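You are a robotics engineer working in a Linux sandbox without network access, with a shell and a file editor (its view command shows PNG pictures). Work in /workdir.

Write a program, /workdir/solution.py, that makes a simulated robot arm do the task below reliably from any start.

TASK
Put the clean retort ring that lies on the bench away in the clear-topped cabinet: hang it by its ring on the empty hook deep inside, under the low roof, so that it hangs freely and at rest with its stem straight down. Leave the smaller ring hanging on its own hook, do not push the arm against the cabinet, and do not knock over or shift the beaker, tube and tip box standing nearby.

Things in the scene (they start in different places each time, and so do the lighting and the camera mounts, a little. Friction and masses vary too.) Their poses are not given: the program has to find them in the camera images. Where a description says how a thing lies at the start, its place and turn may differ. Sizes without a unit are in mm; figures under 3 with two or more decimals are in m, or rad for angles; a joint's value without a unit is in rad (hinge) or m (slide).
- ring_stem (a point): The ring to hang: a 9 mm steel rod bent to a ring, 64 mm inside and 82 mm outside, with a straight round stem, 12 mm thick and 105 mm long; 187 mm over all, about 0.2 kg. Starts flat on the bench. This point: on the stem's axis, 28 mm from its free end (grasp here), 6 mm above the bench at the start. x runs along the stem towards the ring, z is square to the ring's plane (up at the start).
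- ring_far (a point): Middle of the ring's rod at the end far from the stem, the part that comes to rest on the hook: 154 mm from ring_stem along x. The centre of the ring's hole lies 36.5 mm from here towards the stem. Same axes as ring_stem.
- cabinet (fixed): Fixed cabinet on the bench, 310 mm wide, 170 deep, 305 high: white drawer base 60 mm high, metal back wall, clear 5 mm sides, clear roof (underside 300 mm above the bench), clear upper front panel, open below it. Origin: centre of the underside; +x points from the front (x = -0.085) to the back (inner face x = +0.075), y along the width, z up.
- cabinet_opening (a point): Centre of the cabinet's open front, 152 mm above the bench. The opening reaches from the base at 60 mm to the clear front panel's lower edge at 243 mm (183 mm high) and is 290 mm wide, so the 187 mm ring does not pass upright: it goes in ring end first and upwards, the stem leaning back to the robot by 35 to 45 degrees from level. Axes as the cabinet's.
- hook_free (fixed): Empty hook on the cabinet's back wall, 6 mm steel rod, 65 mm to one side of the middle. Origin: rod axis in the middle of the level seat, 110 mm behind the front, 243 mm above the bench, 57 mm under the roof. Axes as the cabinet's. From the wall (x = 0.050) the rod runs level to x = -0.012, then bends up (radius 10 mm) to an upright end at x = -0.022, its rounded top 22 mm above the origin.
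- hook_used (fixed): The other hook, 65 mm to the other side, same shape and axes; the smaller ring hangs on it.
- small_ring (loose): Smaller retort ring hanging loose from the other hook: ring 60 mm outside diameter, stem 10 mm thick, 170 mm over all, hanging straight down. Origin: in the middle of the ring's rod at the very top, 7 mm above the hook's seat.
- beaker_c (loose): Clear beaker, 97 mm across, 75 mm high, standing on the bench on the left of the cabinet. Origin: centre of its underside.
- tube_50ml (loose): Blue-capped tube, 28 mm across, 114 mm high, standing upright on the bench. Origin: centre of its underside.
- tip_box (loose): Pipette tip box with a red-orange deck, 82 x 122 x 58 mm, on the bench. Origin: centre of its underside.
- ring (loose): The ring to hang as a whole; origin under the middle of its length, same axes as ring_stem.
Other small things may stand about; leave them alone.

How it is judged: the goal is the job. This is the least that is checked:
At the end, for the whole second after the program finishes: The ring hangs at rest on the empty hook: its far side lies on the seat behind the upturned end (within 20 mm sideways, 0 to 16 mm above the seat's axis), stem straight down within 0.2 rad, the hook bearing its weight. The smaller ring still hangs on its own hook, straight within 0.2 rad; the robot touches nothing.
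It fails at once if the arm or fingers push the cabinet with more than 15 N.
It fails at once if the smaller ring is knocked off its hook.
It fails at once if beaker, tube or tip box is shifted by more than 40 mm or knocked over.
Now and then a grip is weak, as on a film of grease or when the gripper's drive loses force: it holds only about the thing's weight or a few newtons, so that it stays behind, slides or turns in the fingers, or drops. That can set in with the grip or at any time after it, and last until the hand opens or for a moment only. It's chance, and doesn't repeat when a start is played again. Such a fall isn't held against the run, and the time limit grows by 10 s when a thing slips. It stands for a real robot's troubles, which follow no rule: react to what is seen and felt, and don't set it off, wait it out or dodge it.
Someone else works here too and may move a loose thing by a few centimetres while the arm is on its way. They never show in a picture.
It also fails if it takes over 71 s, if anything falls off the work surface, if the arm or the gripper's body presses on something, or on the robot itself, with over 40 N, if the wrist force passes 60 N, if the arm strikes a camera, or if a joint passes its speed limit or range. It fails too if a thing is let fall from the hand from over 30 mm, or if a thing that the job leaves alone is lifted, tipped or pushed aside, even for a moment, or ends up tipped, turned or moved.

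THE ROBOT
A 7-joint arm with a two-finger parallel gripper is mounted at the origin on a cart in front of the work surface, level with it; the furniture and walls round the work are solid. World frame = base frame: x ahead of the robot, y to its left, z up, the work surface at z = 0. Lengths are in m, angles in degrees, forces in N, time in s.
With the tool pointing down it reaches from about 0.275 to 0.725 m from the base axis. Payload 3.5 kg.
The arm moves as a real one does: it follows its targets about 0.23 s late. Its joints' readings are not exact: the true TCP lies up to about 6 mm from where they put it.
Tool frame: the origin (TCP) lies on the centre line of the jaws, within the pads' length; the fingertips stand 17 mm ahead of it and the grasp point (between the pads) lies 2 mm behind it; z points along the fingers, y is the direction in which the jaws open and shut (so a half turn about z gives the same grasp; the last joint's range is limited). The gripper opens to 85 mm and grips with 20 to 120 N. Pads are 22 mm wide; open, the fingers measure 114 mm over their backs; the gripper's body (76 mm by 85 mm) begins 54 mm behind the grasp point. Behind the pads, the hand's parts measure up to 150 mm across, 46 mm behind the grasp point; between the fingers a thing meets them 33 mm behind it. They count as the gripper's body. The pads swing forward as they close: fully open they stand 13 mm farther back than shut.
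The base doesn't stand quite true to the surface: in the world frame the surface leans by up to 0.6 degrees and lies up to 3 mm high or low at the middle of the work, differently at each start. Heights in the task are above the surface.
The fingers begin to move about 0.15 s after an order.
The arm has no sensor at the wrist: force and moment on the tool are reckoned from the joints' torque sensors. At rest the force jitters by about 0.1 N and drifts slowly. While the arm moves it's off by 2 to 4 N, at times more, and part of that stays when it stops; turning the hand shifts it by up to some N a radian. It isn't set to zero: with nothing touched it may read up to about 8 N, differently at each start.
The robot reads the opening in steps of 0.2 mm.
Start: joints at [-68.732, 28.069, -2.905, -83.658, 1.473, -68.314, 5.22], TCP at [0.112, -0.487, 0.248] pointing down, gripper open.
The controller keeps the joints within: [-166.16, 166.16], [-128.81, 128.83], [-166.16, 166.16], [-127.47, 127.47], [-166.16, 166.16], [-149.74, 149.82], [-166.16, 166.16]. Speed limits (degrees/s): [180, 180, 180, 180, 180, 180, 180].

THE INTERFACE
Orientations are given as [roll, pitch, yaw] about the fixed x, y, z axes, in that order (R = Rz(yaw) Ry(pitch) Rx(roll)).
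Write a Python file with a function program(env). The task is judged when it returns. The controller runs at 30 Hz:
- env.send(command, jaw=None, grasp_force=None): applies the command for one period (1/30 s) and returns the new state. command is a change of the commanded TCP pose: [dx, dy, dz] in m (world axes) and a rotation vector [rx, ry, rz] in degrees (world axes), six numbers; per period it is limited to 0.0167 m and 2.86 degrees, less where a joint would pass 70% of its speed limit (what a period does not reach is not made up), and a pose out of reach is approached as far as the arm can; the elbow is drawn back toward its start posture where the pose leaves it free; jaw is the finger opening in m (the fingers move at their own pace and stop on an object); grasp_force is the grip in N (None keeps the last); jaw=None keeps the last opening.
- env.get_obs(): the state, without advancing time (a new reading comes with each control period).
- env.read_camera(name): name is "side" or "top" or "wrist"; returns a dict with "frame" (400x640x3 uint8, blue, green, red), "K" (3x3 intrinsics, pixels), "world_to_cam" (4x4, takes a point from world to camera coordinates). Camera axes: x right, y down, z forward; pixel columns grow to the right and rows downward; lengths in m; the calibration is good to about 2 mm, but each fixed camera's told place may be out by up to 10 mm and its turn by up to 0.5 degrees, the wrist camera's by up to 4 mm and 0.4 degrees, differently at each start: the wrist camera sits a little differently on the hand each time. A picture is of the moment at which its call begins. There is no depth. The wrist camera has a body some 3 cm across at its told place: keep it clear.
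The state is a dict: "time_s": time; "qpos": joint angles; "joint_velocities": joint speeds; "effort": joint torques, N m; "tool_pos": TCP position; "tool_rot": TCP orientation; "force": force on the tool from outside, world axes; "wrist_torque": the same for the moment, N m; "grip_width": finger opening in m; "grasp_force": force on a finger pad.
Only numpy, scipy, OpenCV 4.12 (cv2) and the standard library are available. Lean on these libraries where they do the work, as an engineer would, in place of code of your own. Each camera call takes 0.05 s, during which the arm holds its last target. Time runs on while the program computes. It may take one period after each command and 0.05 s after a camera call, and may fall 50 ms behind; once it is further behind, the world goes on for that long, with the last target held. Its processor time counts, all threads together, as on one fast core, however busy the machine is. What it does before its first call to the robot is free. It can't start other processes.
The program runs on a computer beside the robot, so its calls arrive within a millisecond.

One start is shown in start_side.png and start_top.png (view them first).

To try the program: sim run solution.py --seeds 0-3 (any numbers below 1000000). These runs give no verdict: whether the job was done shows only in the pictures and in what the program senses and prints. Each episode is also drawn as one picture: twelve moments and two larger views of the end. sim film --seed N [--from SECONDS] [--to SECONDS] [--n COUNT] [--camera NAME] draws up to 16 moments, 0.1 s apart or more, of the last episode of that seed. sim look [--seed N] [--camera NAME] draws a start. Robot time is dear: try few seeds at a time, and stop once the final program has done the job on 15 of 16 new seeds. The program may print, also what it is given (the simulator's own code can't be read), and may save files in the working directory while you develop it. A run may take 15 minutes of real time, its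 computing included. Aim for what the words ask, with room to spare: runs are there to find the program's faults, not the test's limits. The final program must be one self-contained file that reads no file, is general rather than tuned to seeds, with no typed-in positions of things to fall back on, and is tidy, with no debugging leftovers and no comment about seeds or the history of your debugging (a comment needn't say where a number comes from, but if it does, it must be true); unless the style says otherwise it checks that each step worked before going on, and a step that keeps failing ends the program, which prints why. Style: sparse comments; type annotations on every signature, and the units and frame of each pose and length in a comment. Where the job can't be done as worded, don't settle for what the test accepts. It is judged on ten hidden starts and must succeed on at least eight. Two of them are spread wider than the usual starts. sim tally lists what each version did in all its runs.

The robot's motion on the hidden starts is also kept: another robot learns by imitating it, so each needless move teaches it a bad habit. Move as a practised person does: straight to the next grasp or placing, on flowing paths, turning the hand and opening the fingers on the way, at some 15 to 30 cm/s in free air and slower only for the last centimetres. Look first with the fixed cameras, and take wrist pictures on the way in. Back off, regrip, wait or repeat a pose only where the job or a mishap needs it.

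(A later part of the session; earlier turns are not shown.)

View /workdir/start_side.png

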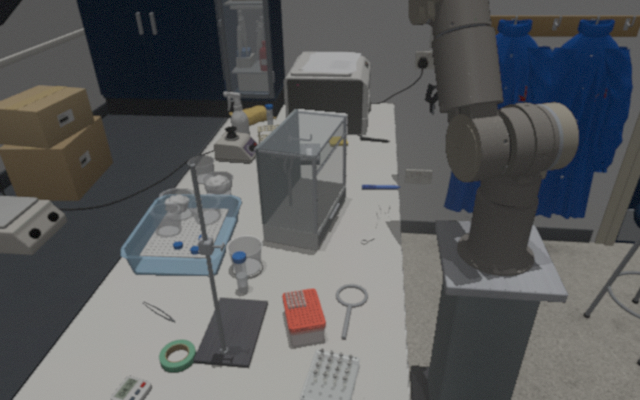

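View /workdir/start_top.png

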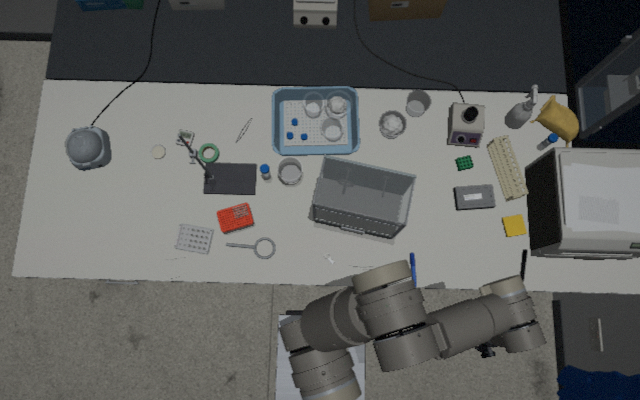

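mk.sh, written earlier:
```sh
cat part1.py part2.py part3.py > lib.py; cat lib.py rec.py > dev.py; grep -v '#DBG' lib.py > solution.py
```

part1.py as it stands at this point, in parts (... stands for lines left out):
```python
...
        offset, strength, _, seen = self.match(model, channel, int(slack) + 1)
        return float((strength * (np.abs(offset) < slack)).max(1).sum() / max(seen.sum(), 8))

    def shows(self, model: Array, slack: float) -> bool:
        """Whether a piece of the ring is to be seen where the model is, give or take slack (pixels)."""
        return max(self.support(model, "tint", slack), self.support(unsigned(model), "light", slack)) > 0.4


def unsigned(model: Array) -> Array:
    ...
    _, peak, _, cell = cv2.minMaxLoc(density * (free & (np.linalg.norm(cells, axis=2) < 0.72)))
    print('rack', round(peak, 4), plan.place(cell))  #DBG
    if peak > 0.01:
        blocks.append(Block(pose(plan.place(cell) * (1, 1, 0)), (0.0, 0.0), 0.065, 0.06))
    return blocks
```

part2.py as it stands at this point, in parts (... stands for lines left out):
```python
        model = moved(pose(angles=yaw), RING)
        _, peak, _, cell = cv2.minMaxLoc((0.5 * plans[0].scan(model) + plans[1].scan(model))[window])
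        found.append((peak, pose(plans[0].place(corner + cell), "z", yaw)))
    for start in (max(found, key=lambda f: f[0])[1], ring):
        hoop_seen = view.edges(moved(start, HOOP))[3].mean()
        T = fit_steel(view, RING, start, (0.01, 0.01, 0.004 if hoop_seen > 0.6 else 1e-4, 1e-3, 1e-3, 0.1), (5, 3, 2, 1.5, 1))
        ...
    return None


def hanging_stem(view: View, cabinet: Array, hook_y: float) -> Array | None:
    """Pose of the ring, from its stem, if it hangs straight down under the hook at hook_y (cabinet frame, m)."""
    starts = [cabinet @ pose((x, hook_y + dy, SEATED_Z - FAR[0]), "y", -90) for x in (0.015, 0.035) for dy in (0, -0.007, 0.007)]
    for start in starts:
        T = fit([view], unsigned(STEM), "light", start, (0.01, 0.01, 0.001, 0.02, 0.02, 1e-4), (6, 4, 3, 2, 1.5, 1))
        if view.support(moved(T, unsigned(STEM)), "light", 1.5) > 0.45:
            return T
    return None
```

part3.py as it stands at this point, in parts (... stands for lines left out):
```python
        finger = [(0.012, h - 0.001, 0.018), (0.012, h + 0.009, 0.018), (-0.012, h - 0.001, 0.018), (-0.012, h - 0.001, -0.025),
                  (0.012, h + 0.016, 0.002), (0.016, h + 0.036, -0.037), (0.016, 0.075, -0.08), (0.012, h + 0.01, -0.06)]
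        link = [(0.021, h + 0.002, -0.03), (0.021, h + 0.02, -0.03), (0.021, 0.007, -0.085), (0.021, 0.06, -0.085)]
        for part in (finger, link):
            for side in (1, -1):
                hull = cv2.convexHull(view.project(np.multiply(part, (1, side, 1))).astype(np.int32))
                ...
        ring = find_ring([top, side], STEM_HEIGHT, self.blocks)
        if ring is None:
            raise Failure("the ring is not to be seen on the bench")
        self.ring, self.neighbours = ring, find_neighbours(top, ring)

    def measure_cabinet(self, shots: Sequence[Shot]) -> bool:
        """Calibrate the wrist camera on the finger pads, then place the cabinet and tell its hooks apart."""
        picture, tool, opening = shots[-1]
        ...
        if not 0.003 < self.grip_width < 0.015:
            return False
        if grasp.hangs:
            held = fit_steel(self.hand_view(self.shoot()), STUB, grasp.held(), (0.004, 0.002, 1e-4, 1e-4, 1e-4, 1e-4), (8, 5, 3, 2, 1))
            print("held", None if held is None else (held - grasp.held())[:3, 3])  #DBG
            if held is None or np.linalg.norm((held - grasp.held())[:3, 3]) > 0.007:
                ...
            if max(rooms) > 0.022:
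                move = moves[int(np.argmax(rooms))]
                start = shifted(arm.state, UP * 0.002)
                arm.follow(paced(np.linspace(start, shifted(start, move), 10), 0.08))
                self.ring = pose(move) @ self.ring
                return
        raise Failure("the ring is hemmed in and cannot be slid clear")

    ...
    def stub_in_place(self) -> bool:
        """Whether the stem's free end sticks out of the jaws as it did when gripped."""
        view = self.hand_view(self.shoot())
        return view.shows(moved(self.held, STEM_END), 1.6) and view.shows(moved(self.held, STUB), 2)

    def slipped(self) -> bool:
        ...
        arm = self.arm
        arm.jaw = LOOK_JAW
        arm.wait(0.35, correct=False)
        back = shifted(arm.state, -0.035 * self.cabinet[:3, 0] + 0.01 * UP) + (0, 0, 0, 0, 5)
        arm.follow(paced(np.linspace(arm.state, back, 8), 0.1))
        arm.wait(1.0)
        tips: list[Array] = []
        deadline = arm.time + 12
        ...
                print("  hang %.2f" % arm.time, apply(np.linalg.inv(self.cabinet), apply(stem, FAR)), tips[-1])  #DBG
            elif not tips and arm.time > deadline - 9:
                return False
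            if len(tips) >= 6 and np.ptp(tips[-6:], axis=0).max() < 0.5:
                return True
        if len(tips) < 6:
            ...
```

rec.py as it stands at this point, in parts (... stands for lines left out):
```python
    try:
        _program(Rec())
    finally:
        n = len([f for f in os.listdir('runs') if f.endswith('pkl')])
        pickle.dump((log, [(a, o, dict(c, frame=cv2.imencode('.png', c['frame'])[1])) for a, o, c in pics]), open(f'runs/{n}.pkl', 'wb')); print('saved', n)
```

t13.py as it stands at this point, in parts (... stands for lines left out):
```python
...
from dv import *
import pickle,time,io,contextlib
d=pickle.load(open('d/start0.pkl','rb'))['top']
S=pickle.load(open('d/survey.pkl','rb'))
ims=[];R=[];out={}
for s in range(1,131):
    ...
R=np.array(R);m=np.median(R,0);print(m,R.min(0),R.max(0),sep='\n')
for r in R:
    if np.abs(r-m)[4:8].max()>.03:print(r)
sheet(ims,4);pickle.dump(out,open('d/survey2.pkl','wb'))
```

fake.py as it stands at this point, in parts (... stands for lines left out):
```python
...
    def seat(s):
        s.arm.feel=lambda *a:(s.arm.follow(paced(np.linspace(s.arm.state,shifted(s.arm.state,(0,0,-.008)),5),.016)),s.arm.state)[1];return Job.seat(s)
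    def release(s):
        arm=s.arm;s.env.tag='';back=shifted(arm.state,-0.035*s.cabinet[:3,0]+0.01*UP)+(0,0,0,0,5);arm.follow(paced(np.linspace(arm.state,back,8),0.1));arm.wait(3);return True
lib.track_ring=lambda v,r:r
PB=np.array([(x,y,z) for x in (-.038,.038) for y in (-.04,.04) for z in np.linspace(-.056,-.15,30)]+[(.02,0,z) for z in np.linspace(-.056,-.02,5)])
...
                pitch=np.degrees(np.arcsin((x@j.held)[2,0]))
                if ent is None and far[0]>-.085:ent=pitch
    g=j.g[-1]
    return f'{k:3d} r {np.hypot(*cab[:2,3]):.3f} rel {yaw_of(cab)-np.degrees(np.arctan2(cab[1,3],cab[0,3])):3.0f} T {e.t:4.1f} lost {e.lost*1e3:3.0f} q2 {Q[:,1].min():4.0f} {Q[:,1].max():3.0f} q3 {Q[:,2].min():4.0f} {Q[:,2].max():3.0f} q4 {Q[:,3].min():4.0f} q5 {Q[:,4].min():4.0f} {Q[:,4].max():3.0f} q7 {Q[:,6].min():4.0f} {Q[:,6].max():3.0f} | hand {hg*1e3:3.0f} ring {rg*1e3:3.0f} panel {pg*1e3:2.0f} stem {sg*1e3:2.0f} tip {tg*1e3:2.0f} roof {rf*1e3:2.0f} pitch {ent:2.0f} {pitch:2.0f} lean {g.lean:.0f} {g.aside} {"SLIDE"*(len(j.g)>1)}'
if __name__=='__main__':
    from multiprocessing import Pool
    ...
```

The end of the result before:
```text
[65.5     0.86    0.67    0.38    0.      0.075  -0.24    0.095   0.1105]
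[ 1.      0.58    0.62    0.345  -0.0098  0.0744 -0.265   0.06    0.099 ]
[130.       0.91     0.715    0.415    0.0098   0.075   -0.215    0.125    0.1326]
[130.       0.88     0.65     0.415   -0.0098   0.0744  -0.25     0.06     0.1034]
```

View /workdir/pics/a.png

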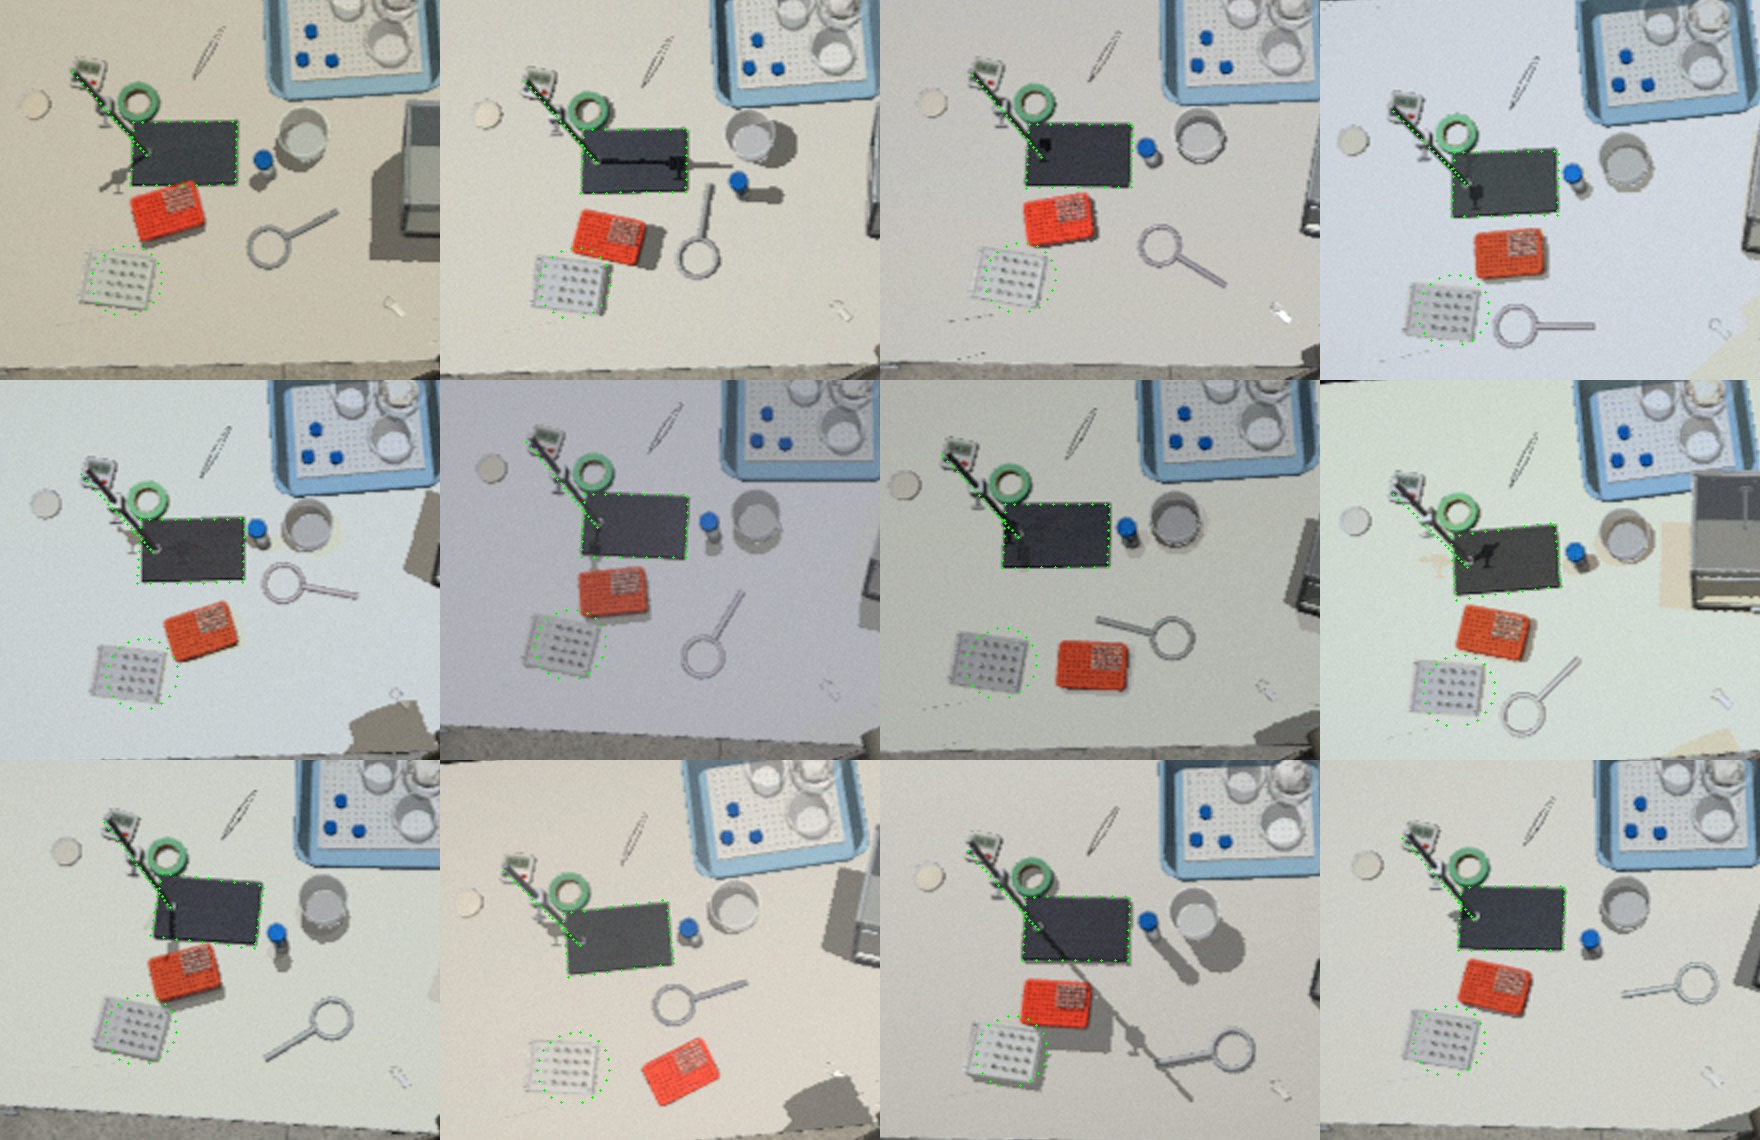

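```bash
cd /workdir && python3 - <<'E'
s=open('part1.py').read()
s=s.replace("(0.0, 0.0), 0.065, 0.06))","(0.0, 0.0), 0.06, 0.06))")
s=s.replace('''    def shows(self, model: Array, slack: float) -> bool:
        """Whether a piece of the ring is to be seen where the model is, give or take slack (pixels)."""
        return max(self.support(model, "tint", slack), self.support(unsigned(model), "light", slack)) > 0.4
''','''    def shows(self, model: Array, slack: float) -> float:
        """Support for a piece of the ring, by its tint or its brightness."""
        return max(self.support(model, "tint", slack), self.support(unsigned(model), "light", slack))
''')
open('part1.py','w').write(s)

s=open('part2.py').read()
a=s.index("    for start in (max(found, key=lambda f: f[0])[1], ring):"); b=s.index("def hanging_stem")
s=s[:a]+'''    best, most = None, -np.inf
    for start, bonus in ((ring, 0.1), (max(found, key=lambda f: f[0])[1], 0.0)):
        hoop_seen = view.edges(moved(start, HOOP))[3].mean()
        sigma = (0.01, 0.01, 0.004 if hoop_seen > 0.6 else 1e-4, 1e-3, 1e-3, 0.1)
        T = fit_steel(view, RING, start, sigma, (5, 3, 2, 1.5, 1))
        if T is None:
            continue
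        # The sides of the stem do not fix its place lengthwise, and a shadow across it is not its end.
        whole, end, beyond = (view.shows(moved(T, part), 2) for part in (RING, STEM_END, PAST_END))
        merit = whole + 0.3 * (end - beyond) + bonus
        if merit > most and (hoop_seen > 0.4 or (end > 0.4 and beyond < 0.6)):
            best, most = T, merit
    return best


'''+s[b:]
s=s.replace('''        if view.support(moved(T, unsigned(STEM)), "light", 1.5) > 0.45:''','''        stem = moved(T, unsigned(STEM))
        if view.edges(stem)[3].sum() > 25 and view.support(stem, "light", 1.5) > 0.45:''')
open('part2.py','w').write(s)

s=open('part3.py').read()
s=s.replace('''        for part in (finger, link):''','''        palm = [(x, y, z) for x in (-0.02, 0.021) for y, z in ((0.0, -0.052), (0.04, -0.052), (0.04, -0.085), (0.0, -0.085))]
        for part in (finger, link, palm):''')
s=s.replace('''        self.ring, self.neighbours = ring, find_neighbours(top, ring)
''','''        self.ring, self.neighbours = ring, find_neighbours(top, ring)
        self.neighbours += find_bystanders(top, self.blocks)
''')
s=s.replace("return view.shows(moved(self.held, STEM_END), 1.6) and view.shows(moved(self.held, STUB), 2)","return min(view.shows(moved(self.held, part), 2.6) for part in (STEM_END, STUB)) > 0.4")
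s=s.replace("(0.004, 0.002, 1e-4, 1e-4, 1e-4, 1e-4), (8, 5, 3, 2, 1))","(0.004, 1e-4, 1e-4, 1e-4, 1e-4, 1e-4), (8, 5, 3, 2, 1))")
s=s.replace('''        back = shifted(arm.state, -0.035 * self.cabinet[:3, 0] + 0.01 * UP) + (0, 0, 0, 0, 5)
        arm.follow(paced(np.linspace(arm.state, back, 8), 0.1))
''','''        # The more upright the hand, the higher it must be for the camera to see the stem past the palm.
        back = shifted(arm.state, -0.035 * self.cabinet[:3, 0])
        rise = np.interp(arm.state[4], (-38, -12), (0.01, 0.09))
        arm.follow(paced(bezier([arm.state, back, shifted(back, UP * rise)], 12), 0.15))
''')
s=s.replace("if len(tips) >= 6 and np.ptp(tips[-6:], axis=0).max() < 0.5:","if len(tips) >= 6 and np.ptp(tips[-6:], axis=0).max() < 1.0:")
s=s.replace('''                arm.follow(paced(np.linspace(start, shifted(start, move), 10), 0.08))
                self.ring = pose(move) @ self.ring
''','''                rest = arm.obs["force"][:2]
                arm.follow(paced(np.linspace(start, shifted(start, move), 10), 0.08),
                           lambda _: np.linalg.norm(arm.obs["force"][:2] - rest) > 12)
                self.ring = pose((arm.state - start)[:3]) @ self.ring
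''')
open('part3.py','w').write(s)
s=open('rec.py').read()
s=s.replace("n = len([f for f in os.listdir('runs') if f.endswith('pkl')])","n = int(abs(log[5][0]['force']).sum()*1e5) % 90000 + 10000")
open('rec.py','w').write(s)
s=open('fake.py').read()
s=s.replace("d/survey.pkl","d/survey2.pkl").replace("back=shifted(arm.state,-0.035*s.cabinet[:3,0]+0.01*UP)+(0,0,0,0,5);arm.follow(paced(np.linspace(arm.state,back,8),0.1))","s.tilt=arm.state[4];back=shifted(arm.state,-0.035*s.cabinet[:3,0]);arm.follow(paced(bezier([arm.state,back,shifted(back,UP*np.interp(arm.state[4],(-38,-12),(.01,.09)))],12),.15))")
s=s.replace("lean {g.lean:.0f}","tilt {j.tilt:.0f} lean {g.lean:.0f}")
open('fake.py','w').write(s)
E
sh mk.sh; python3 t13.py >/dev/null; OMP_NUM_THREADS=1 OPENBLAS_NUM_THREADS=1 python3 fake.py 1 131
```

```text
  1 r 0.628 rel  13 T 16.7 lost  28 q2  -13  49 q3  -17  46 q4 -127 q5  -45  72 q7  -34 134 | hand  35 ring  33 panel 13 stem 13 tip 10 roof 15 pitch 35 52 tilt -38 lean 14 0 
  2 r 0.637 rel  17 T 20.6 lost   0 q2  -10  52 q3  -36  31 q4 -123 q5  -33  47 q7  -42 138 | hand  30 ring  33 panel 14 stem 13 tip 10 roof 15 pitch 27 45 tilt -31 lean 14 0 SLIDE
  3 r 0.623 rel  11 T 16.2 lost  56 q2  -15  48 q3  -19  30 q4 -127 q5  -37  73 q7  -31 162 | hand  50 ring  33 panel 13 stem 13 tip 10 roof 15 pitch 33 52 tilt -38 lean 14 0 
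  4 r 0.605 rel  12 T 15.9 lost  14 q2  -18  46 q3  -29  38 q4 -127 q5  -33  30 q7  -33 162 | hand  50 ring  11 panel 14 stem 10 tip 10 roof 15 pitch 23 40 tilt -24 lean 15 0 
  5 r 0.669 rel   6 T 16.4 lost  26 q2   -6  55 q3  -18  25 q4 -117 q5  -38  67 q7  -16 146 | hand  21 ring  14 panel 13 stem 13 tip 10 roof 15 pitch 38 52 tilt -38 lean 14 0 
  6 r 0.643 rel   6 T 16.4 lost   0 q2  -10  49 q3  -33  27 q4 -125 q5  -40  39 q7  -16 163 | hand  52 ring  34 panel 14 stem 13 tip 10 roof 15 pitch 28 46 tilt -32 lean 14 0 
  7 r 0.619 rel   5 T 21.9 lost   0 q2  -13  51 q3  -44  16 q4 -116 q5   -1  52 q7  -56 134 | hand  28 ring  33 panel 14 stem 13 tip 10 roof 15 pitch 29 46 tilt -32 lean 14 0 SLIDE
  8 r 0.636 rel  11 T 16.4 lost   0 q2  -13  47 q3  -29  31 q4 -127 q5  -38  38 q7  -30 158 | hand  23 ring  19 panel 14 stem 13 tip 10 roof 15 pitch 27 44 tilt -30 lean 14 0 
  9 r 0.631 rel   4 T 18.7 lost   0 q2  -11  46 q3  -48  15 q4 -114 q5   -3  58 q7 -107 135 | hand  73 ring  33 panel 14 stem 13 tip 10 roof 15 pitch 30 48 tilt -34 lean 14 0 
 10 r 0.671 rel   5 T 16.4 lost   7 q2   -6  53 q3  -27  23 q4 -119 q5  -40  48 q7  -14 166 | hand  22 ring  33 panel 13 stem 13 tip 10 roof 15 pitch 33 52 tilt -38 lean 14 0 
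 11 r 0.600 rel   3 T 17.9 lost   0 q2  -17  50 q3  -52  14 q4 -118 q5   -4  46 q7  -94 142 | hand  60 ring  33 panel 15 stem 11 tip 10 roof 15 pitch 25 41 tilt -27 lean 14 0 
 12 r 0.625 rel   5 T 17.8 lost   0 q2  -12  51 q3  -52  17 q4 -114 q5   -1  47 q7  -91 159 | hand  41 ring  34 panel 15 stem 12 tip 10 roof 15 pitch 26 43 tilt -29 lean 14 0 
 13 r 0.652 rel  11 T 22.9 lost   0 q2   -7  52 q3  -38  24 q4 -111 q5   -8  70 q7 -105 127 | hand  23 ring  32 panel 13 stem 13 tip 10 roof 15 pitch 38 52 tilt -38 lean 14 0 SLIDE
 14 r 0.645 rel  15 T 16.3 lost   0 q2   -7  48 q3  -33  20 q4 -115 q5  -26  47 q7  -38 144 | hand  16 ring  33 panel 14 stem 13 tip 10 roof 15 pitch 29 46 tilt -32 lean 14 -0.012 
 16 r 0.623 rel   4 T 17.3 lost   0 q2  -13  49 q3  -46  19 q4 -117 q5   -7  41 q7  -29 164 | hand  35 ring  34 panel 15 stem 12 tip 10 roof 15 pitch 26 43 tilt -29 lean 14 0 
 17 r 0.640 rel  12 T 16.1 lost  54 q2  -13  51 q3  -16  37 q4 -127 q5  -36  71 q7  -32 166 | hand  42 ring  34 panel 13 stem 13 tip 10 roof 15 pitch 37 52 tilt -38 lean 14 0 
 18 r 0.652 rel  -0 T 16.6 lost   0 q2   -8  50 q3  -39  17 q4 -117 q5  -31  50 q7    2 166 | hand  11 ring  34 panel 13 stem 13 tip 10 roof 15 pitch 32 51 tilt -37 lean 14 0.012 
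 19 r 0.637 rel  -1 T 15.6 lost  12 q2  -11  51 q3  -24  31 q4 -121 q5  -39  43 q7    4 162 | hand  33 ring  29 panel 14 stem 13 tip 10 roof 15 pitch 29 47 tilt -33 lean 14 0 
 20 r 0.626 rel  15 T 18.8 lost   0 q2   -9  45 q3  -52  19 q4 -112 q5    1  49 q7 -124 137 | hand  30 ring  32 panel 15 stem 12 tip 10 roof 15 pitch 25 42 tilt -28 lean 14 0 
 21 r 0.575 rel   6 T 15.6 lost  31 q2  -21  48 q3  -28  36 q4 -127 q5  -40  34 q7  -19 150 | hand  38 ring  34 panel 14 stem 10 tip 10 roof 15 pitch 24 40 tilt -24 lean 16 0 
 22 r 0.596 rel  14 T 15.3 lost  38 q2  -17  47 q3  -29  39 q4 -127 q5  -37  29 q7  -38 160 | hand  54 ring  34 panel 14 stem  9 tip 10 roof 15 pitch 23 39 tilt -23 lean 16 0 
 23 r 0.620 rel  -8 T 18.4 lost   0 q2  -14  51 q3  -52  22 q4 -120 q5  -20  46 q7  -88 166 | hand  77 ring  33 panel 15 stem 11 tip 10 roof 15 pitch 24 41 tilt -27 lean 14 0 
 25 r 0.689 rel  10 T 22.5 lost   0 q2   -2  51 q3  -30  17 q4 -108 q5    0  62 q7  -74 133 | hand  27 ring  33 panel 13 stem 13 tip 10 roof 15 pitch 40 52 tilt -38 lean 14 0 SLIDE
 26 r 0.653 rel  11 T 18.1 lost   0 q2   -7  51 q3  -46  20 q4 -114 q5   -1  51 q7  -72 146 | hand  16 ring  33 panel 14 stem 13 tip 10 roof 15 pitch 29 48 tilt -34 lean 14 -0.012 
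 27 r 0.662 rel  13 T 17.3 lost   0 q2   -7  48 q3  -20  26 q4 -127 q5  -40  66 q7  -32 132 | hand  19 ring  25 panel 13 stem 13 tip 10 roof 15 pitch 40 52 tilt -38 lean 14 0 
 28 r 0.554 rel  -8 T 19.9 lost   0 q2  -26  56 q3  -68  61 q4 -127 q5  -28  57 q7    2 166 | hand  10 ring  33 panel 13 stem 10 tip 10 roof 15 pitch 23 39 tilt -22 lean 18 0 SLIDE
 29 r 0.580 rel  -2 T 16.4 lost   0 q2  -21  49 q3  -34  39 q4 -127 q5  -51  29 q7    2 163 | hand  18 ring  25 panel 14 stem  9 tip 10 roof 15 pitch 22 38 tilt -22 lean 16 0 
 30 r 0.647 rel  14 T 16.7 lost   0 q2   -9  47 q3  -30  29 q4 -127 q5  -41  47 q7  -36 147 | hand  36 ring  34 panel 14 stem 13 tip 10 roof 15 pitch 29 47 tilt -33 lean 14 0 
 31 r 0.666 rel  10 T 20.0 lost   2 q2   -5  47 q3  -39  21 q4 -110 q5   -7  68 q7 -152 130 | hand  40 ring  33 panel 13 stem 13 tip 10 roof 15 pitch 39 52 tilt -38 lean 14 0 
 32 r 0.624 rel  -2 T 15.6 lost   1 q2  -14  47 q3  -46  32 q4 -126 q5  -40  43 q7    4 166 | hand  14 ring  34 panel 14 stem 13 tip 10 roof 15 pitch 28 45 tilt -31 lean 14 0 
 33 r 0.572 rel  -2 T 15.9 lost   0 q2  -22  48 q3  -34  36 q4 -127 q5  -44  28 q7    2 165 | hand  62 ring  34 panel 14 stem  8 tip 10 roof 15 pitch 22 38 tilt -21 lean 17 0 
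 34 r 0.683 rel  15 T 18.6 lost   0 q2   -2  49 q3  -39  19 q4 -116 q5   -5  72 q7  -39 141 | hand  51 ring  33 panel 13 stem 13 tip 10 roof 15 pitch 35 52 tilt -38 lean 14 0 
 35 r 0.650 rel   5 T 19.2 lost   0 q2   -8  55 q3  -44  19 q4 -112 q5   -3  53 q7  -72 144 | hand  12 ring  24 panel 11 stem 13 tip 10 roof 15 pitch 38 52 tilt -33 lean 19 -0.012 
 36 r 0.626 rel   2 T 18.8 lost   0 q2  -13  51 q3  -52  22 q4 -116 q5   -7  48 q7 -107 165 | hand  20 ring  27 panel 14 stem 13 tip 10 roof 15 pitch 27 44 tilt -30 lean 14 0 
 37 r 0.597 rel  13 T 16.0 lost   1 q2  -15  46 q3  -25  34 q4 -127 q5  -41  57 q7  -37 129 | hand  37 ring  34 panel 14 stem 13 tip 10 roof 15 pitch 30 47 tilt -33 lean 14 0 
 38 r 0.554 rel  10 T 15.6 lost  42 q2  -25  73 q3  -47  47 q4 -127 q5  -31  42 q7  -29 166 | hand  39 ring  34 panel 13 stem  7 tip 10 roof 14 pitch 21 35 tilt -16 lean 19 0 
 39 r 0.632 rel   5 T 16.7 lost   0 q2  -11  48 q3  -30  26 q4 -125 q5  -40  58 q7  -15 141 | hand  40 ring  33 panel 14 stem 13 tip 10 roof 15 pitch 31 49 tilt -35 lean 14 0 
 40 r 0.626 rel  -0 T 16.9 lost   0 q2  -12  53 q3  -44  25 q4 -122 q5  -37  40 q7    1 166 | hand  18 ring  32 panel 14 stem 13 tip 10 roof 15 pitch 28 45 tilt -31 lean 14 0.006 
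 41 r 0.612 rel  20 T 19.0 lost   0 q2   -8  48 q3  -36  20 q4 -109 q5    1  68 q7 -115 112 | hand  37 ring  33 panel 13 stem 13 tip 10 roof 15 pitch 39 52 tilt -38 lean 14 0 
 42 r 0.604 rel  15 T 18.1 lost   0 q2  -13  51 q3  -52  19 q4 -113 q5    1  44 q7  -84 149 | hand  74 ring  32 panel 14 stem 10 tip 10 roof 15 pitch 23 40 tilt -24 lean 16 0 
 43 r 0.687 rel  21 T 19.1 lost   0 q2    1  45 q3  -33  21 q4 -104 q5    1  61 q7  -97 121 | hand  28 ring  33 panel 13 stem 13 tip 10 roof 15 pitch 40 52 tilt -38 lean 14 0 
 44 r 0.657 rel  24 T 19.2 lost   0 q2   -2  45 q3  -43  21 q4 -114 q5    1  73 q7  -93 121 | hand  40 ring  32 panel 13 stem 13 tip 10 roof 15 pitch 34 52 tilt -38 lean 14 0 
 45 r 0.596 rel   6 T 17.9 lost   0 q2  -17  53 q3  -51  17 q4 -117 q5    1  47 q7  -74 132 | hand  40 ring  34 panel 14 stem 12 tip 10 roof 15 pitch 25 42 tilt -28 lean 14 0 
 46 r 0.644 rel  16 T 18.6 lost   0 q2   -7  46 q3  -50  17 q4 -113 q5    1  53 q7 -102 134 | hand  36 ring  33 panel 14 stem 13 tip 10 roof 15 pitch 28 46 tilt -32 lean 14 0 
 47 r 0.648 rel  -6 T 18.9 lost   0 q2   -9  51 q3  -49  17 q4 -116 q5  -21  49 q7  -80 155 | hand  63 ring  33 panel 14 stem 13 tip 10 roof 15 pitch 29 47 tilt -33 lean 14 0 
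 48 r 0.625 rel  12 T 19.3 lost   0 q2  -11  46 q3  -53  16 q4 -112 q5    1  48 q7 -134 146 | hand  80 ring  33 panel 15 stem 11 tip 10 roof 15 pitch 25 42 tilt -28 lean 14 0 
 49 r 0.629 rel  -0 T 19.4 lost   6 q2  -13  49 q3  -50  21 q4 -117 q5  -10  51 q7 -133 142 | hand  38 ring  26 panel 14 stem 13 tip 10 roof 15 pitch 28 45 tilt -31 lean 14 0 
 50 r 0.621 rel   8 T 18.1 lost   0 q2  -13  49 q3  -52  13 q4 -113 q5    1  47 q7  -94 157 | hand  56 ring  32 panel 15 stem 11 tip 10 roof 15 pitch 25 42 tilt -28 lean 14 0 
 51 r 0.615 rel  -2 T 17.4 lost   0 q2  -15  47 q3  -46  20 q4 -120 q5  -12  43 q7  -32 150 | hand  49 ring  34 panel 15 stem 11 tip 10 roof 15 pitch 25 42 tilt -28 lean 14 0 
 52 r 0.664 rel   2 T 18.3 lost   0 q2   -6  51 q3  -44  18 q4 -115 q5  -11  52 q7  -45 165 | hand  40 ring  33 panel 13 stem 13 tip 10 roof 15 pitch 33 52 tilt -38 lean 14 0 
 53 r 0.610 rel  18 T 17.5 lost   0 q2  -13  49 q3  -29  34 q4 -125 q5  -38  70 q7  -46 120 | hand  32 ring  33 panel 13 stem 13 tip 10 roof 15 pitch 37 52 tilt -38 lean 14 0 
 54 r 0.657 rel  15 T 17.2 lost   0 q2   -7  47 q3  -35  20 q4 -121 q5  -27  57 q7  -38 142 | hand  39 ring  33 panel 14 stem 13 tip 10 roof 15 pitch 31 49 tilt -35 lean 14 0 
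 55 r 0.581 rel  -1 T 21.5 lost   0 q2  -21  54 q3  -51  21 q4 -122 q5  -21  41 q7  -41 159 | hand  30 ring  33 panel 14 stem  9 tip 10 roof 15 pitch 22 39 tilt -22 lean 16 0 SLIDE
 56 r 0.663 rel  15 T 19.2 lost   0 q2   -4  48 q3  -47  21 q4 -115 q5   -0  64 q7 -119 137 | hand  48 ring  32 panel 13 stem 13 tip 10 roof 15 pitch 31 50 tilt -36 lean 14 0 
 57 r 0.586 rel   4 T 16.0 lost   0 q2  -19  48 q3  -33  35 q4 -127 q5  -47  35 q7  -11 149 | hand  36 ring  34 panel 14 stem 10 tip 10 roof 15 pitch 24 40 tilt -25 lean 15 0 
 58 r 0.604 rel  -2 T 16.1 lost   0 q2  -17  47 q3  -49  29 q4 -127 q5  -39  43 q7    3 166 | hand  43 ring  34 panel 15 stem 11 tip 10 roof 15 pitch 25 42 tilt -28 lean 14 0 
 59 r 0.643 rel  12 T 16.3 lost  32 q2  -10  47 q3  -18  27 q4 -127 q5  -39  70 q7  -32 133 | hand  40 ring  33 panel 13 stem 13 tip 10 roof 15 pitch 37 52 tilt -38 lean 14 0 
 60 r 0.669 rel  13 T 15.9 lost  58 q2   -7  50 q3  -18  32 q4 -123 q5  -38  62 q7  -33 161 | hand  44 ring  35 panel 13 stem 13 tip 10 roof 15 pitch 32 51 tilt -37 lean 14 0 
 61 r 0.663 rel   9 T 16.0 lost  17 q2   -7  45 q3  -18  24 q4 -127 q5  -38  68 q7  -23 139 | hand  65 ring  33 panel 13 stem 13 tip 10 roof 15 pitch 38 52 tilt -38 lean 14 0 
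 62 r 0.636 rel   5 T 17.7 lost   0 q2  -10  53 q3  -49  17 q4 -113 q5   -2  47 q7  -64 156 | hand  48 ring  33 panel 14 stem 13 tip 10 roof 15 pitch 28 45 tilt -31 lean 14 0 
 63 r 0.607 rel  11 T 16.2 lost   0 q2  -15  44 q3  -26  34 q4 -127 q5  -41  56 q7  -30 136 | hand  37 ring  33 panel 14 stem 13 tip 10 roof 15 pitch 30 47 tilt -33 lean 14 0 
 64 r 0.636 rel   9 T 15.5 lost  40 q2  -14  46 q3  -26  28 q4 -127 q5  -35  36 q7  -24 166 | hand  76 ring  33 panel 14 stem 13 tip 10 roof 15 pitch 27 45 tilt -31 lean 14 0 
 65 r 0.619 rel  -3 T 16.3 lost  21 q2  -15  61 q3  -38  47 q4 -126 q5  -32  37 q7    4 166 | hand  92 ring  25 panel 15 stem 12 tip 10 roof 15 pitch 26 43 tilt -29 lean 14 0 
 66 r 0.584 rel   6 T 15.5 lost  14 q2  -20  61 q3  -42  57 q4 -123 q5  -28  28 q7  -20 166 | hand  15 ring  31 panel 14 stem  8 tip 10 roof 15 pitch 22 38 tilt -22 lean 17 0.006 
 67 r 0.596 rel   9 T 15.5 lost  16 q2  -17  47 q3  -24  38 q4 -127 q5  -35  46 q7  -26 159 | hand  56 ring  34 panel 14 stem 12 tip 10 roof 15 pitch 27 44 tilt -30 lean 14 0 
 68 r 0.623 rel  11 T 15.8 lost   0 q2  -13  48 q3  -32  33 q4 -127 q5  -44  35 q7  -30 158 | hand  25 ring  34 panel 15 stem 11 tip 10 roof 15 pitch 25 42 tilt -28 lean 14 0 
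 69 r 0.610 rel   7 T 16.1 lost  20 q2  -16  50 q3  -25  32 q4 -127 q5  -43  46 q7  -20 146 | hand  18 ring  34 panel 14 stem 13 tip 10 roof 15 pitch 28 45 tilt -31 lean 14 0 
 70 r 0.639 rel  22 T 16.2 lost  16 q2  -12  49 q3  -25  38 q4 -121 q5  -39  51 q7  -51 134 | hand  30 ring  34 panel 14 stem 13 tip 10 roof 15 pitch 29 46 tilt -32 lean 14 0 
 71 r 0.587 rel  -0 T 21.2 lost   0 q2  -20  52 q3  -49  21 q4 -121 q5   -9  41 q7  -44 155 | hand  23 ring  34 panel 14 stem  9 tip 10 roof 15 pitch 23 39 tilt -24 lean 16 0 SLIDE
 72 r 0.629 rel   3 T 15.5 lost  27 q2  -13  58 q3  -39  42 q4 -125 q5  -36  36 q7   -7 166 | hand  49 ring  22 panel 14 stem 13 tip 10 roof 15 pitch 27 45 tilt -31 lean 14 0 
 73 r 0.622 rel  18 T 17.0 lost   0 q2  -12  46 q3  -21  34 q4 -127 q5  -44  68 q7  -46 121 | hand  37 ring  33 panel 13 stem 13 tip 10 roof 15 pitch 39 52 tilt -38 lean 14 0 
 74 r 0.624 rel   4 T 15.4 lost  24 q2  -14  46 q3  -37  27 q4 -127 q5  -37  34 q7  -11 166 | hand  56 ring  34 panel 15 stem 12 tip 10 roof 15 pitch 26 43 tilt -29 lean 14 0 
 75 r 0.624 rel  13 T 16.8 lost  58 q2  -17  64 q3  -35  44 q4 -127 q5  -32  73 q7  -35 166 | hand  41 ring  34 panel 13 stem 13 tip 10 roof 15 pitch 35 52 tilt -38 lean 14 0 
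 76 r 0.637 rel  12 T 21.4 lost   0 q2  -10  48 q3  -44  19 q4 -119 q5  -17  45 q7  -33 144 | hand  27 ring  34 panel 14 stem 12 tip 10 roof 15 pitch 27 44 tilt -30 lean 14 0 SLIDE
 77 r 0.635 rel  -5 T 17.4 lost   0 q2  -12  46 q3  -44  21 q4 -118 q5  -20  42 q7  -18 155 | hand  42 ring  33 panel 14 stem 13 tip 10 roof 15 pitch 27 45 tilt -31 lean 14 0 
 78 r 0.619 rel  14 T 15.6 lost  43 q2  -14  50 q3  -27  32 q4 -127 q5  -40  35 q7  -38 156 | hand  38 ring  34 panel 15 stem 11 tip 10 roof 15 pitch 24 41 tilt -27 lean 14 0 
 79 r 0.569 rel  -4 T 20.1 lost   0 q2  -22  50 q3  -57  22 q4 -124 q5  -10  42 q7 -148 166 | hand  77 ring  33 panel 14 stem  8 tip 10 roof 14 pitch 21 37 tilt -20 lean 17 0 
 80 r 0.573 rel  -5 T 22.5 lost   0 q2  -22  49 q3  -61  25 q4 -124 q5  -11  51 q7 -111 166 | hand  27 ring  34 panel 14 stem 10 tip 10 roof 15 pitch 24 40 tilt -24 lean 16 0 SLIDE
 81 r 0.657 rel   2 T 17.5 lost   0 q2   -7  48 q3  -40  19 q4 -120 q5  -10  74 q7  -25 144 | hand  34 ring  25 panel 13 stem 13 tip 10 roof 15 pitch 33 52 tilt -38 lean 14 0 
 83 r 0.680 rel   5 T 16.7 lost  11 q2   -5  48 q3  -20  23 q4 -123 q5  -37  64 q7  -13 154 | hand  94 ring  34 panel 13 stem 13 tip 10 roof 15 pitch 39 52 tilt -38 lean 14 0 
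 84 r 0.642 rel  15 T 17.9 lost   0 q2   -7  47 q3  -47  16 q4 -113 q5    1  51 q7  -61 136 | hand  61 ring  32 panel 14 stem 13 tip 10 roof 15 pitch 28 46 tilt -32 lean 14 0 
 85 r 0.689 rel  10 T 16.0 lost  26 q2   -2  51 q3  -16  13 q4 -118 q5  -43  61 q7  -24 140 | hand  37 ring  33 panel 13 stem 13 tip 10 roof 15 pitch 40 52 tilt -38 lean 14 0 
 86 r 0.673 rel   4 T 20.4 lost   0 q2   -5  53 q3  -36  17 q4 -116 q5  -21  50 q7  -10 164 | hand  24 ring  33 panel 13 stem 13 tip 10 roof 15 pitch 34 52 tilt -38 lean 14 0 SLIDE
 87 r 0.667 rel  10 T 16.6 lost  35 q2   -7  54 q3  -15  28 q4 -120 q5  -40  66 q7  -27 138 | hand  17 ring  30 panel 13 stem 13 tip 10 roof 15 pitch 39 52 tilt -38 lean 14 0 
 88 r 0.610 rel   0 T 14.9 lost  17 q2  -16  47 q3  -45  35 q4 -127 q5  -36  38 q7   -1 166 | hand  40 ring  34 panel 15 stem 11 tip 10 roof 15 pitch 25 42 tilt -28 lean 14 0 
 89 r 0.656 rel  -0 T 16.3 lost   5 q2   -8  52 q3  -24  25 q4 -122 q5  -39  57 q7    1 156 | hand  31 ring  33 panel 13 stem 13 tip 10 roof 15 pitch 32 51 tilt -37 lean 14 0 
 90 r 0.618 rel   9 T 16.7 lost   0 q2  -13  49 q3  -36  30 q4 -127 q5  -41  34 q7  -25 158 | hand  39 ring  34 panel 15 stem 11 tip 10 roof 15 pitch 24 41 tilt -27 lean 14 0 
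 91 r 0.641 rel  -1 T 20.5 lost   9 q2  -11  60 q3  -25  36 q4 -120 q5  -38  45 q7    4 166 | hand  23 ring  34 panel 14 stem 13 tip 10 roof 15 pitch 29 48 tilt -34 lean 14 0 SLIDE
 92 r 0.674 rel   9 T 16.0 lost  38 q2   -7  47 q3  -23  28 q4 -125 q5  -37  49 q7  -23 161 | hand  76 ring  34 panel 13 stem 13 tip 10 roof 15 pitch 33 52 tilt -38 lean 14 0 
 93 r 0.576 rel  10 T 19.5 lost   1 q2  -19  51 q3  -26  49 q4 -124 q5  -27  39 q7  -29 164 | hand  34 ring  34 panel 14 stem 12 tip 10 roof 15 pitch 26 42 tilt -26 lean 16 0 SLIDE
 94 r 0.626 rel   2 T 17.9 lost   0 q2  -13  48 q3  -49  18 q4 -117 q5   -7  45 q7  -53 165 | hand  28 ring  33 panel 14 stem 13 tip 10 roof 15 pitch 27 44 tilt -30 lean 14 0 
 95 r 0.588 rel  -3 T 17.5 lost   0 q2  -20  49 q3  -49  23 q4 -123 q5   -9  39 q7  -42 162 | hand  13 ring  34 panel 14 stem  9 tip 10 roof 15 pitch 23 39 tilt -23 lean 16 0 
 96 r 0.611 rel  -2 T 15.3 lost  15 q2  -16  49 q3  -48  43 q4 -127 q5  -35  42 q7    4 166 | hand  63 ring  34 panel 15 stem 12 tip 10 roof 15 pitch 26 43 tilt -29 lean 14 0 
 97 r 0.600 rel   9 T 18.1 lost   0 q2  -16  50 q3  -51  19 q4 -115 q5    1  52 q7  -78 126 | hand  32 ring  33 panel 14 stem 13 tip 10 roof 15 pitch 28 45 tilt -31 lean 14 0 
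 98 r 0.601 rel   6 T 15.7 lost   0 q2  -16  48 q3  -36  30 q4 -125 q5  -43  30 q7  -19 166 | hand  29 ring  33 panel 15 stem  9 tip 10 roof 15 pitch 23 40 tilt -24 lean 15 0 
 99 r 0.652 rel  13 T 16.5 lost  51 q2  -11  50 q3  -13  39 q4 -126 q5  -40  67 q7  -34 138 | hand  36 ring  33 panel 13 stem 13 tip 10 roof 15 pitch 39 52 tilt -38 lean 14 0 
100 r 0.615 rel   4 T 19.5 lost   2 q2  -14  48 q3  -55  17 q4 -116 q5   -2  49 q7 -148 165 | hand  51 ring  32 panel 15 stem 11 tip 10 roof 15 pitch 25 41 tilt -27 lean 14 0 
101 r 0.642 rel   6 T 18.1 lost   0 q2  -10  45 q3  -39  17 q4 -117 q5  -11  75 q7  -17 136 | hand  31 ring  25 panel 13 stem 13 tip 10 roof 15 pitch 32 52 tilt -38 lean 14 0 
102 r 0.616 rel  -8 T 17.0 lost   0 q2  -14  52 q3  -56  25 q4 -121 q5  -33  55 q7    5 166 | hand  11 ring  35 panel 14 stem 13 tip 10 roof 15 pitch 29 47 tilt -33 lean 14 0.006 
104 r 0.625 rel  -2 T 18.7 lost   0 q2  -13  52 q3  -52  16 q4 -118 q5  -14  49 q7  -97 166 | hand  82 ring  33 panel 14 stem 13 tip 10 roof 15 pitch 28 45 tilt -31 lean 14 0 
105 r 0.655 rel  10 T 17.2 lost   0 q2   -8  48 q3  -24  23 q4 -125 q5  -38  70 q7  -26 135 | hand  23 ring  33 panel 13 stem 13 tip 10 roof 15 pitch 37 52 tilt -38 lean 14 0 
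106 r 0.631 rel   5 T 15.9 lost   0 q2  -12  51 q3  -34  27 q4 -127 q5  -52  35 q7  -13 166 | hand   9 ring  34 panel 14 stem 13 tip 10 roof 15 pitch 27 44 tilt -30 lean 14 0.012 
107 r 0.643 rel  13 T 18.2 lost   0 q2   -7  46 q3  -37  16 q4 -110 q5    1  70 q7  -84 124 | hand  37 ring  32 panel 13 stem 13 tip 10 roof 15 pitch 39 52 tilt -38 lean 14 0 
108 r 0.624 rel   8 T 15.7 lost   0 q2  -13  48 q3  -30  31 q4 -127 q5  -42  33 q7  -23 164 | hand  39 ring  33 panel 15 stem 11 tip 10 roof 15 pitch 25 42 tilt -28 lean 14 0 
109 r 0.586 rel  -7 T 20.1 lost   0 q2  -20  48 q3  -57  24 q4 -124 q5  -14  45 q7 -147 166 | hand  69 ring  33 panel 14 stem  8 tip 10 roof 15 pitch 22 38 tilt -22 lean 16 0 
110 r 0.585 rel   6 T 15.6 lost  33 q2  -20  63 q3  -41  37 q4 -127 q5  -38  28 q7  -20 166 | hand  51 ring  17 panel 14 stem  8 tip 10 roof 15 pitch 22 38 tilt -22 lean 16 0 
111 r 0.587 rel  -7 T 15.6 lost   4 q2  -19  52 q3  -42  46 q4 -126 q5  -38  29 q7    4 166 | hand  39 ring  34 panel 14 stem  8 tip 10 roof 15 pitch 22 38 tilt -22 lean 16 0 
112 r 0.547 rel  -3 T 16.0 lost   0 q2  -26  48 q3  -64  35 q4 -127 q5  -53  46 q7    3 166 | hand  39 ring  32 panel 13 stem  7 tip 10 roof 14 pitch 20 37 tilt -18 lean 19 0 
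113 r 0.605 rel  -5 T 17.0 lost   0 q2  -17  46 q3  -45  24 q4 -122 q5  -17  37 q7  -12 162 | hand  35 ring  33 panel 15 stem 10 tip 10 roof 15 pitch 23 40 tilt -26 lean 15 0 
115 r 0.615 rel   4 T 15.8 lost   4 q2  -15  45 q3  -27  29 q4 -127 q5  -37  42 q7  -11 149 | hand  52 ring  33 panel 14 stem 13 tip 10 roof 15 pitch 27 44 tilt -30 lean 14 0 
116 r 0.637 rel   3 T 16.0 lost  13 q2  -11  50 q3  -35  25 q4 -127 q5  -50  42 q7   -9 166 | hand  14 ring  34 panel 11 stem 13 tip 10 roof 15 pitch 33 52 tilt -33 lean 19 0 
117 r 0.608 rel   6 T 15.8 lost  12 q2  -16  48 q3  -26  30 q4 -127 q5  -40  45 q7  -18 149 | hand  59 ring  34 panel 14 stem 13 tip 10 roof 15 pitch 28 45 tilt -31 lean 14 0 
118 r 0.664 rel   0 T 18.2 lost   0 q2   -6  49 q3  -42  21 q4 -114 q5  -13  52 q7  -32 166 | hand  14 ring  30 panel 13 stem 13 tip 10 roof 15 pitch 34 52 tilt -38 lean 14 0 
119 r 0.648 rel   0 T 19.3 lost   1 q2   -9  48 q3  -48  19 q4 -115 q5  -11  58 q7 -115 143 | hand  49 ring  33 panel 13 stem 13 tip 10 roof 15 pitch 31 50 tilt -36 lean 14 0 
120 r 0.608 rel   9 T 15.8 lost   2 q2  -15  49 q3  -31  32 q4 -127 q5  -45  30 q7  -26 164 | hand  37 ring  34 panel 15 stem 10 tip 10 roof 15 pitch 24 40 tilt -25 lean 15 0 
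121 r 0.639 rel   8 T 18.6 lost   0 q2  -10  47 q3  -43  18 q4 -115 q5    1  76 q7  -89 130 | hand  36 ring  32 panel 13 stem 13 tip 10 roof 15 pitch 34 52 tilt -38 lean 14 0 
122 r 0.643 rel  10 T 17.1 lost   0 q2   -9  48 q3  -42  17 q4 -116 q5  -15  45 q7  -28 149 | hand  28 ring  33 panel 14 stem 13 tip 10 roof 15 pitch 28 46 tilt -32 lean 14 0 
123 r 0.612 rel   1 T 15.9 lost  26 q2  -16  63 q3  -37  48 q4 -126 q5  -34  39 q7   -2 166 | hand  52 ring  35 panel 15 stem 12 tip 10 roof 15 pitch 26 42 tilt -28 lean 14 0 
124 r 0.620 rel   7 T 15.5 lost  16 q2  -14  48 q3  -31  35 q4 -127 q5  -39  32 q7  -21 166 | hand  39 ring  34 panel 15 stem 11 tip 10 roof 15 pitch 25 42 tilt -28 lean 14 0 
125 r 0.535 rel  -4 T 22.5 lost   1 q2  -30  54 q3  -55  32 q4 -127 q5  -27  40 q7 -104 166 | hand  22 ring  34 panel 14 stem  7 tip 10 roof 14 pitch 21 33 tilt -14 lean 19 0 SLIDE
126 r 0.623 rel  17 T 16.1 lost  70 q2  -17  58 q3  -26  33 q4 -127 q5  -37  38 q7  -44 166 | hand  34 ring  18 panel 15 stem 12 tip 10 roof 15 pitch 25 42 tilt -28 lean 14 0 
127 r 0.632 rel  12 T 17.0 lost  25 q2  -15  50 q3  -20  47 q4 -125 q5  -45  72 q7  -33 131 | hand  17 ring  28 panel 13 stem 13 tip 10 roof 15 pitch 35 52 tilt -38 lean 14 0 
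128 r 0.628 rel   7 T 17.5 lost   0 q2  -12  50 q3  -50  17 q4 -114 q5    1  46 q7  -64 155 | hand  38 ring  33 panel 15 stem 12 tip 10 roof 15 pitch 26 43 tilt -29 lean 14 0 
129 r 0.605 rel  18 T 16.2 lost  43 q2  -15  44 q3  -19  35 q4 -127 q5  -32  70 q7  -46 144 | hand  40 ring  34 panel 13 stem 13 tip 10 roof 15 pitch 36 52 tilt -38 lean 14 0 
130 r 0.643 rel  16 T 16.4 lost  16 q2  -13  47 q3  -26  32 q4 -127 q5  -33  46 q7  -41 150 | hand  21 ring  13 panel 14 stem 13 tip 10 roof 15 pitch 28 46 tilt -32 lean 14 0
```

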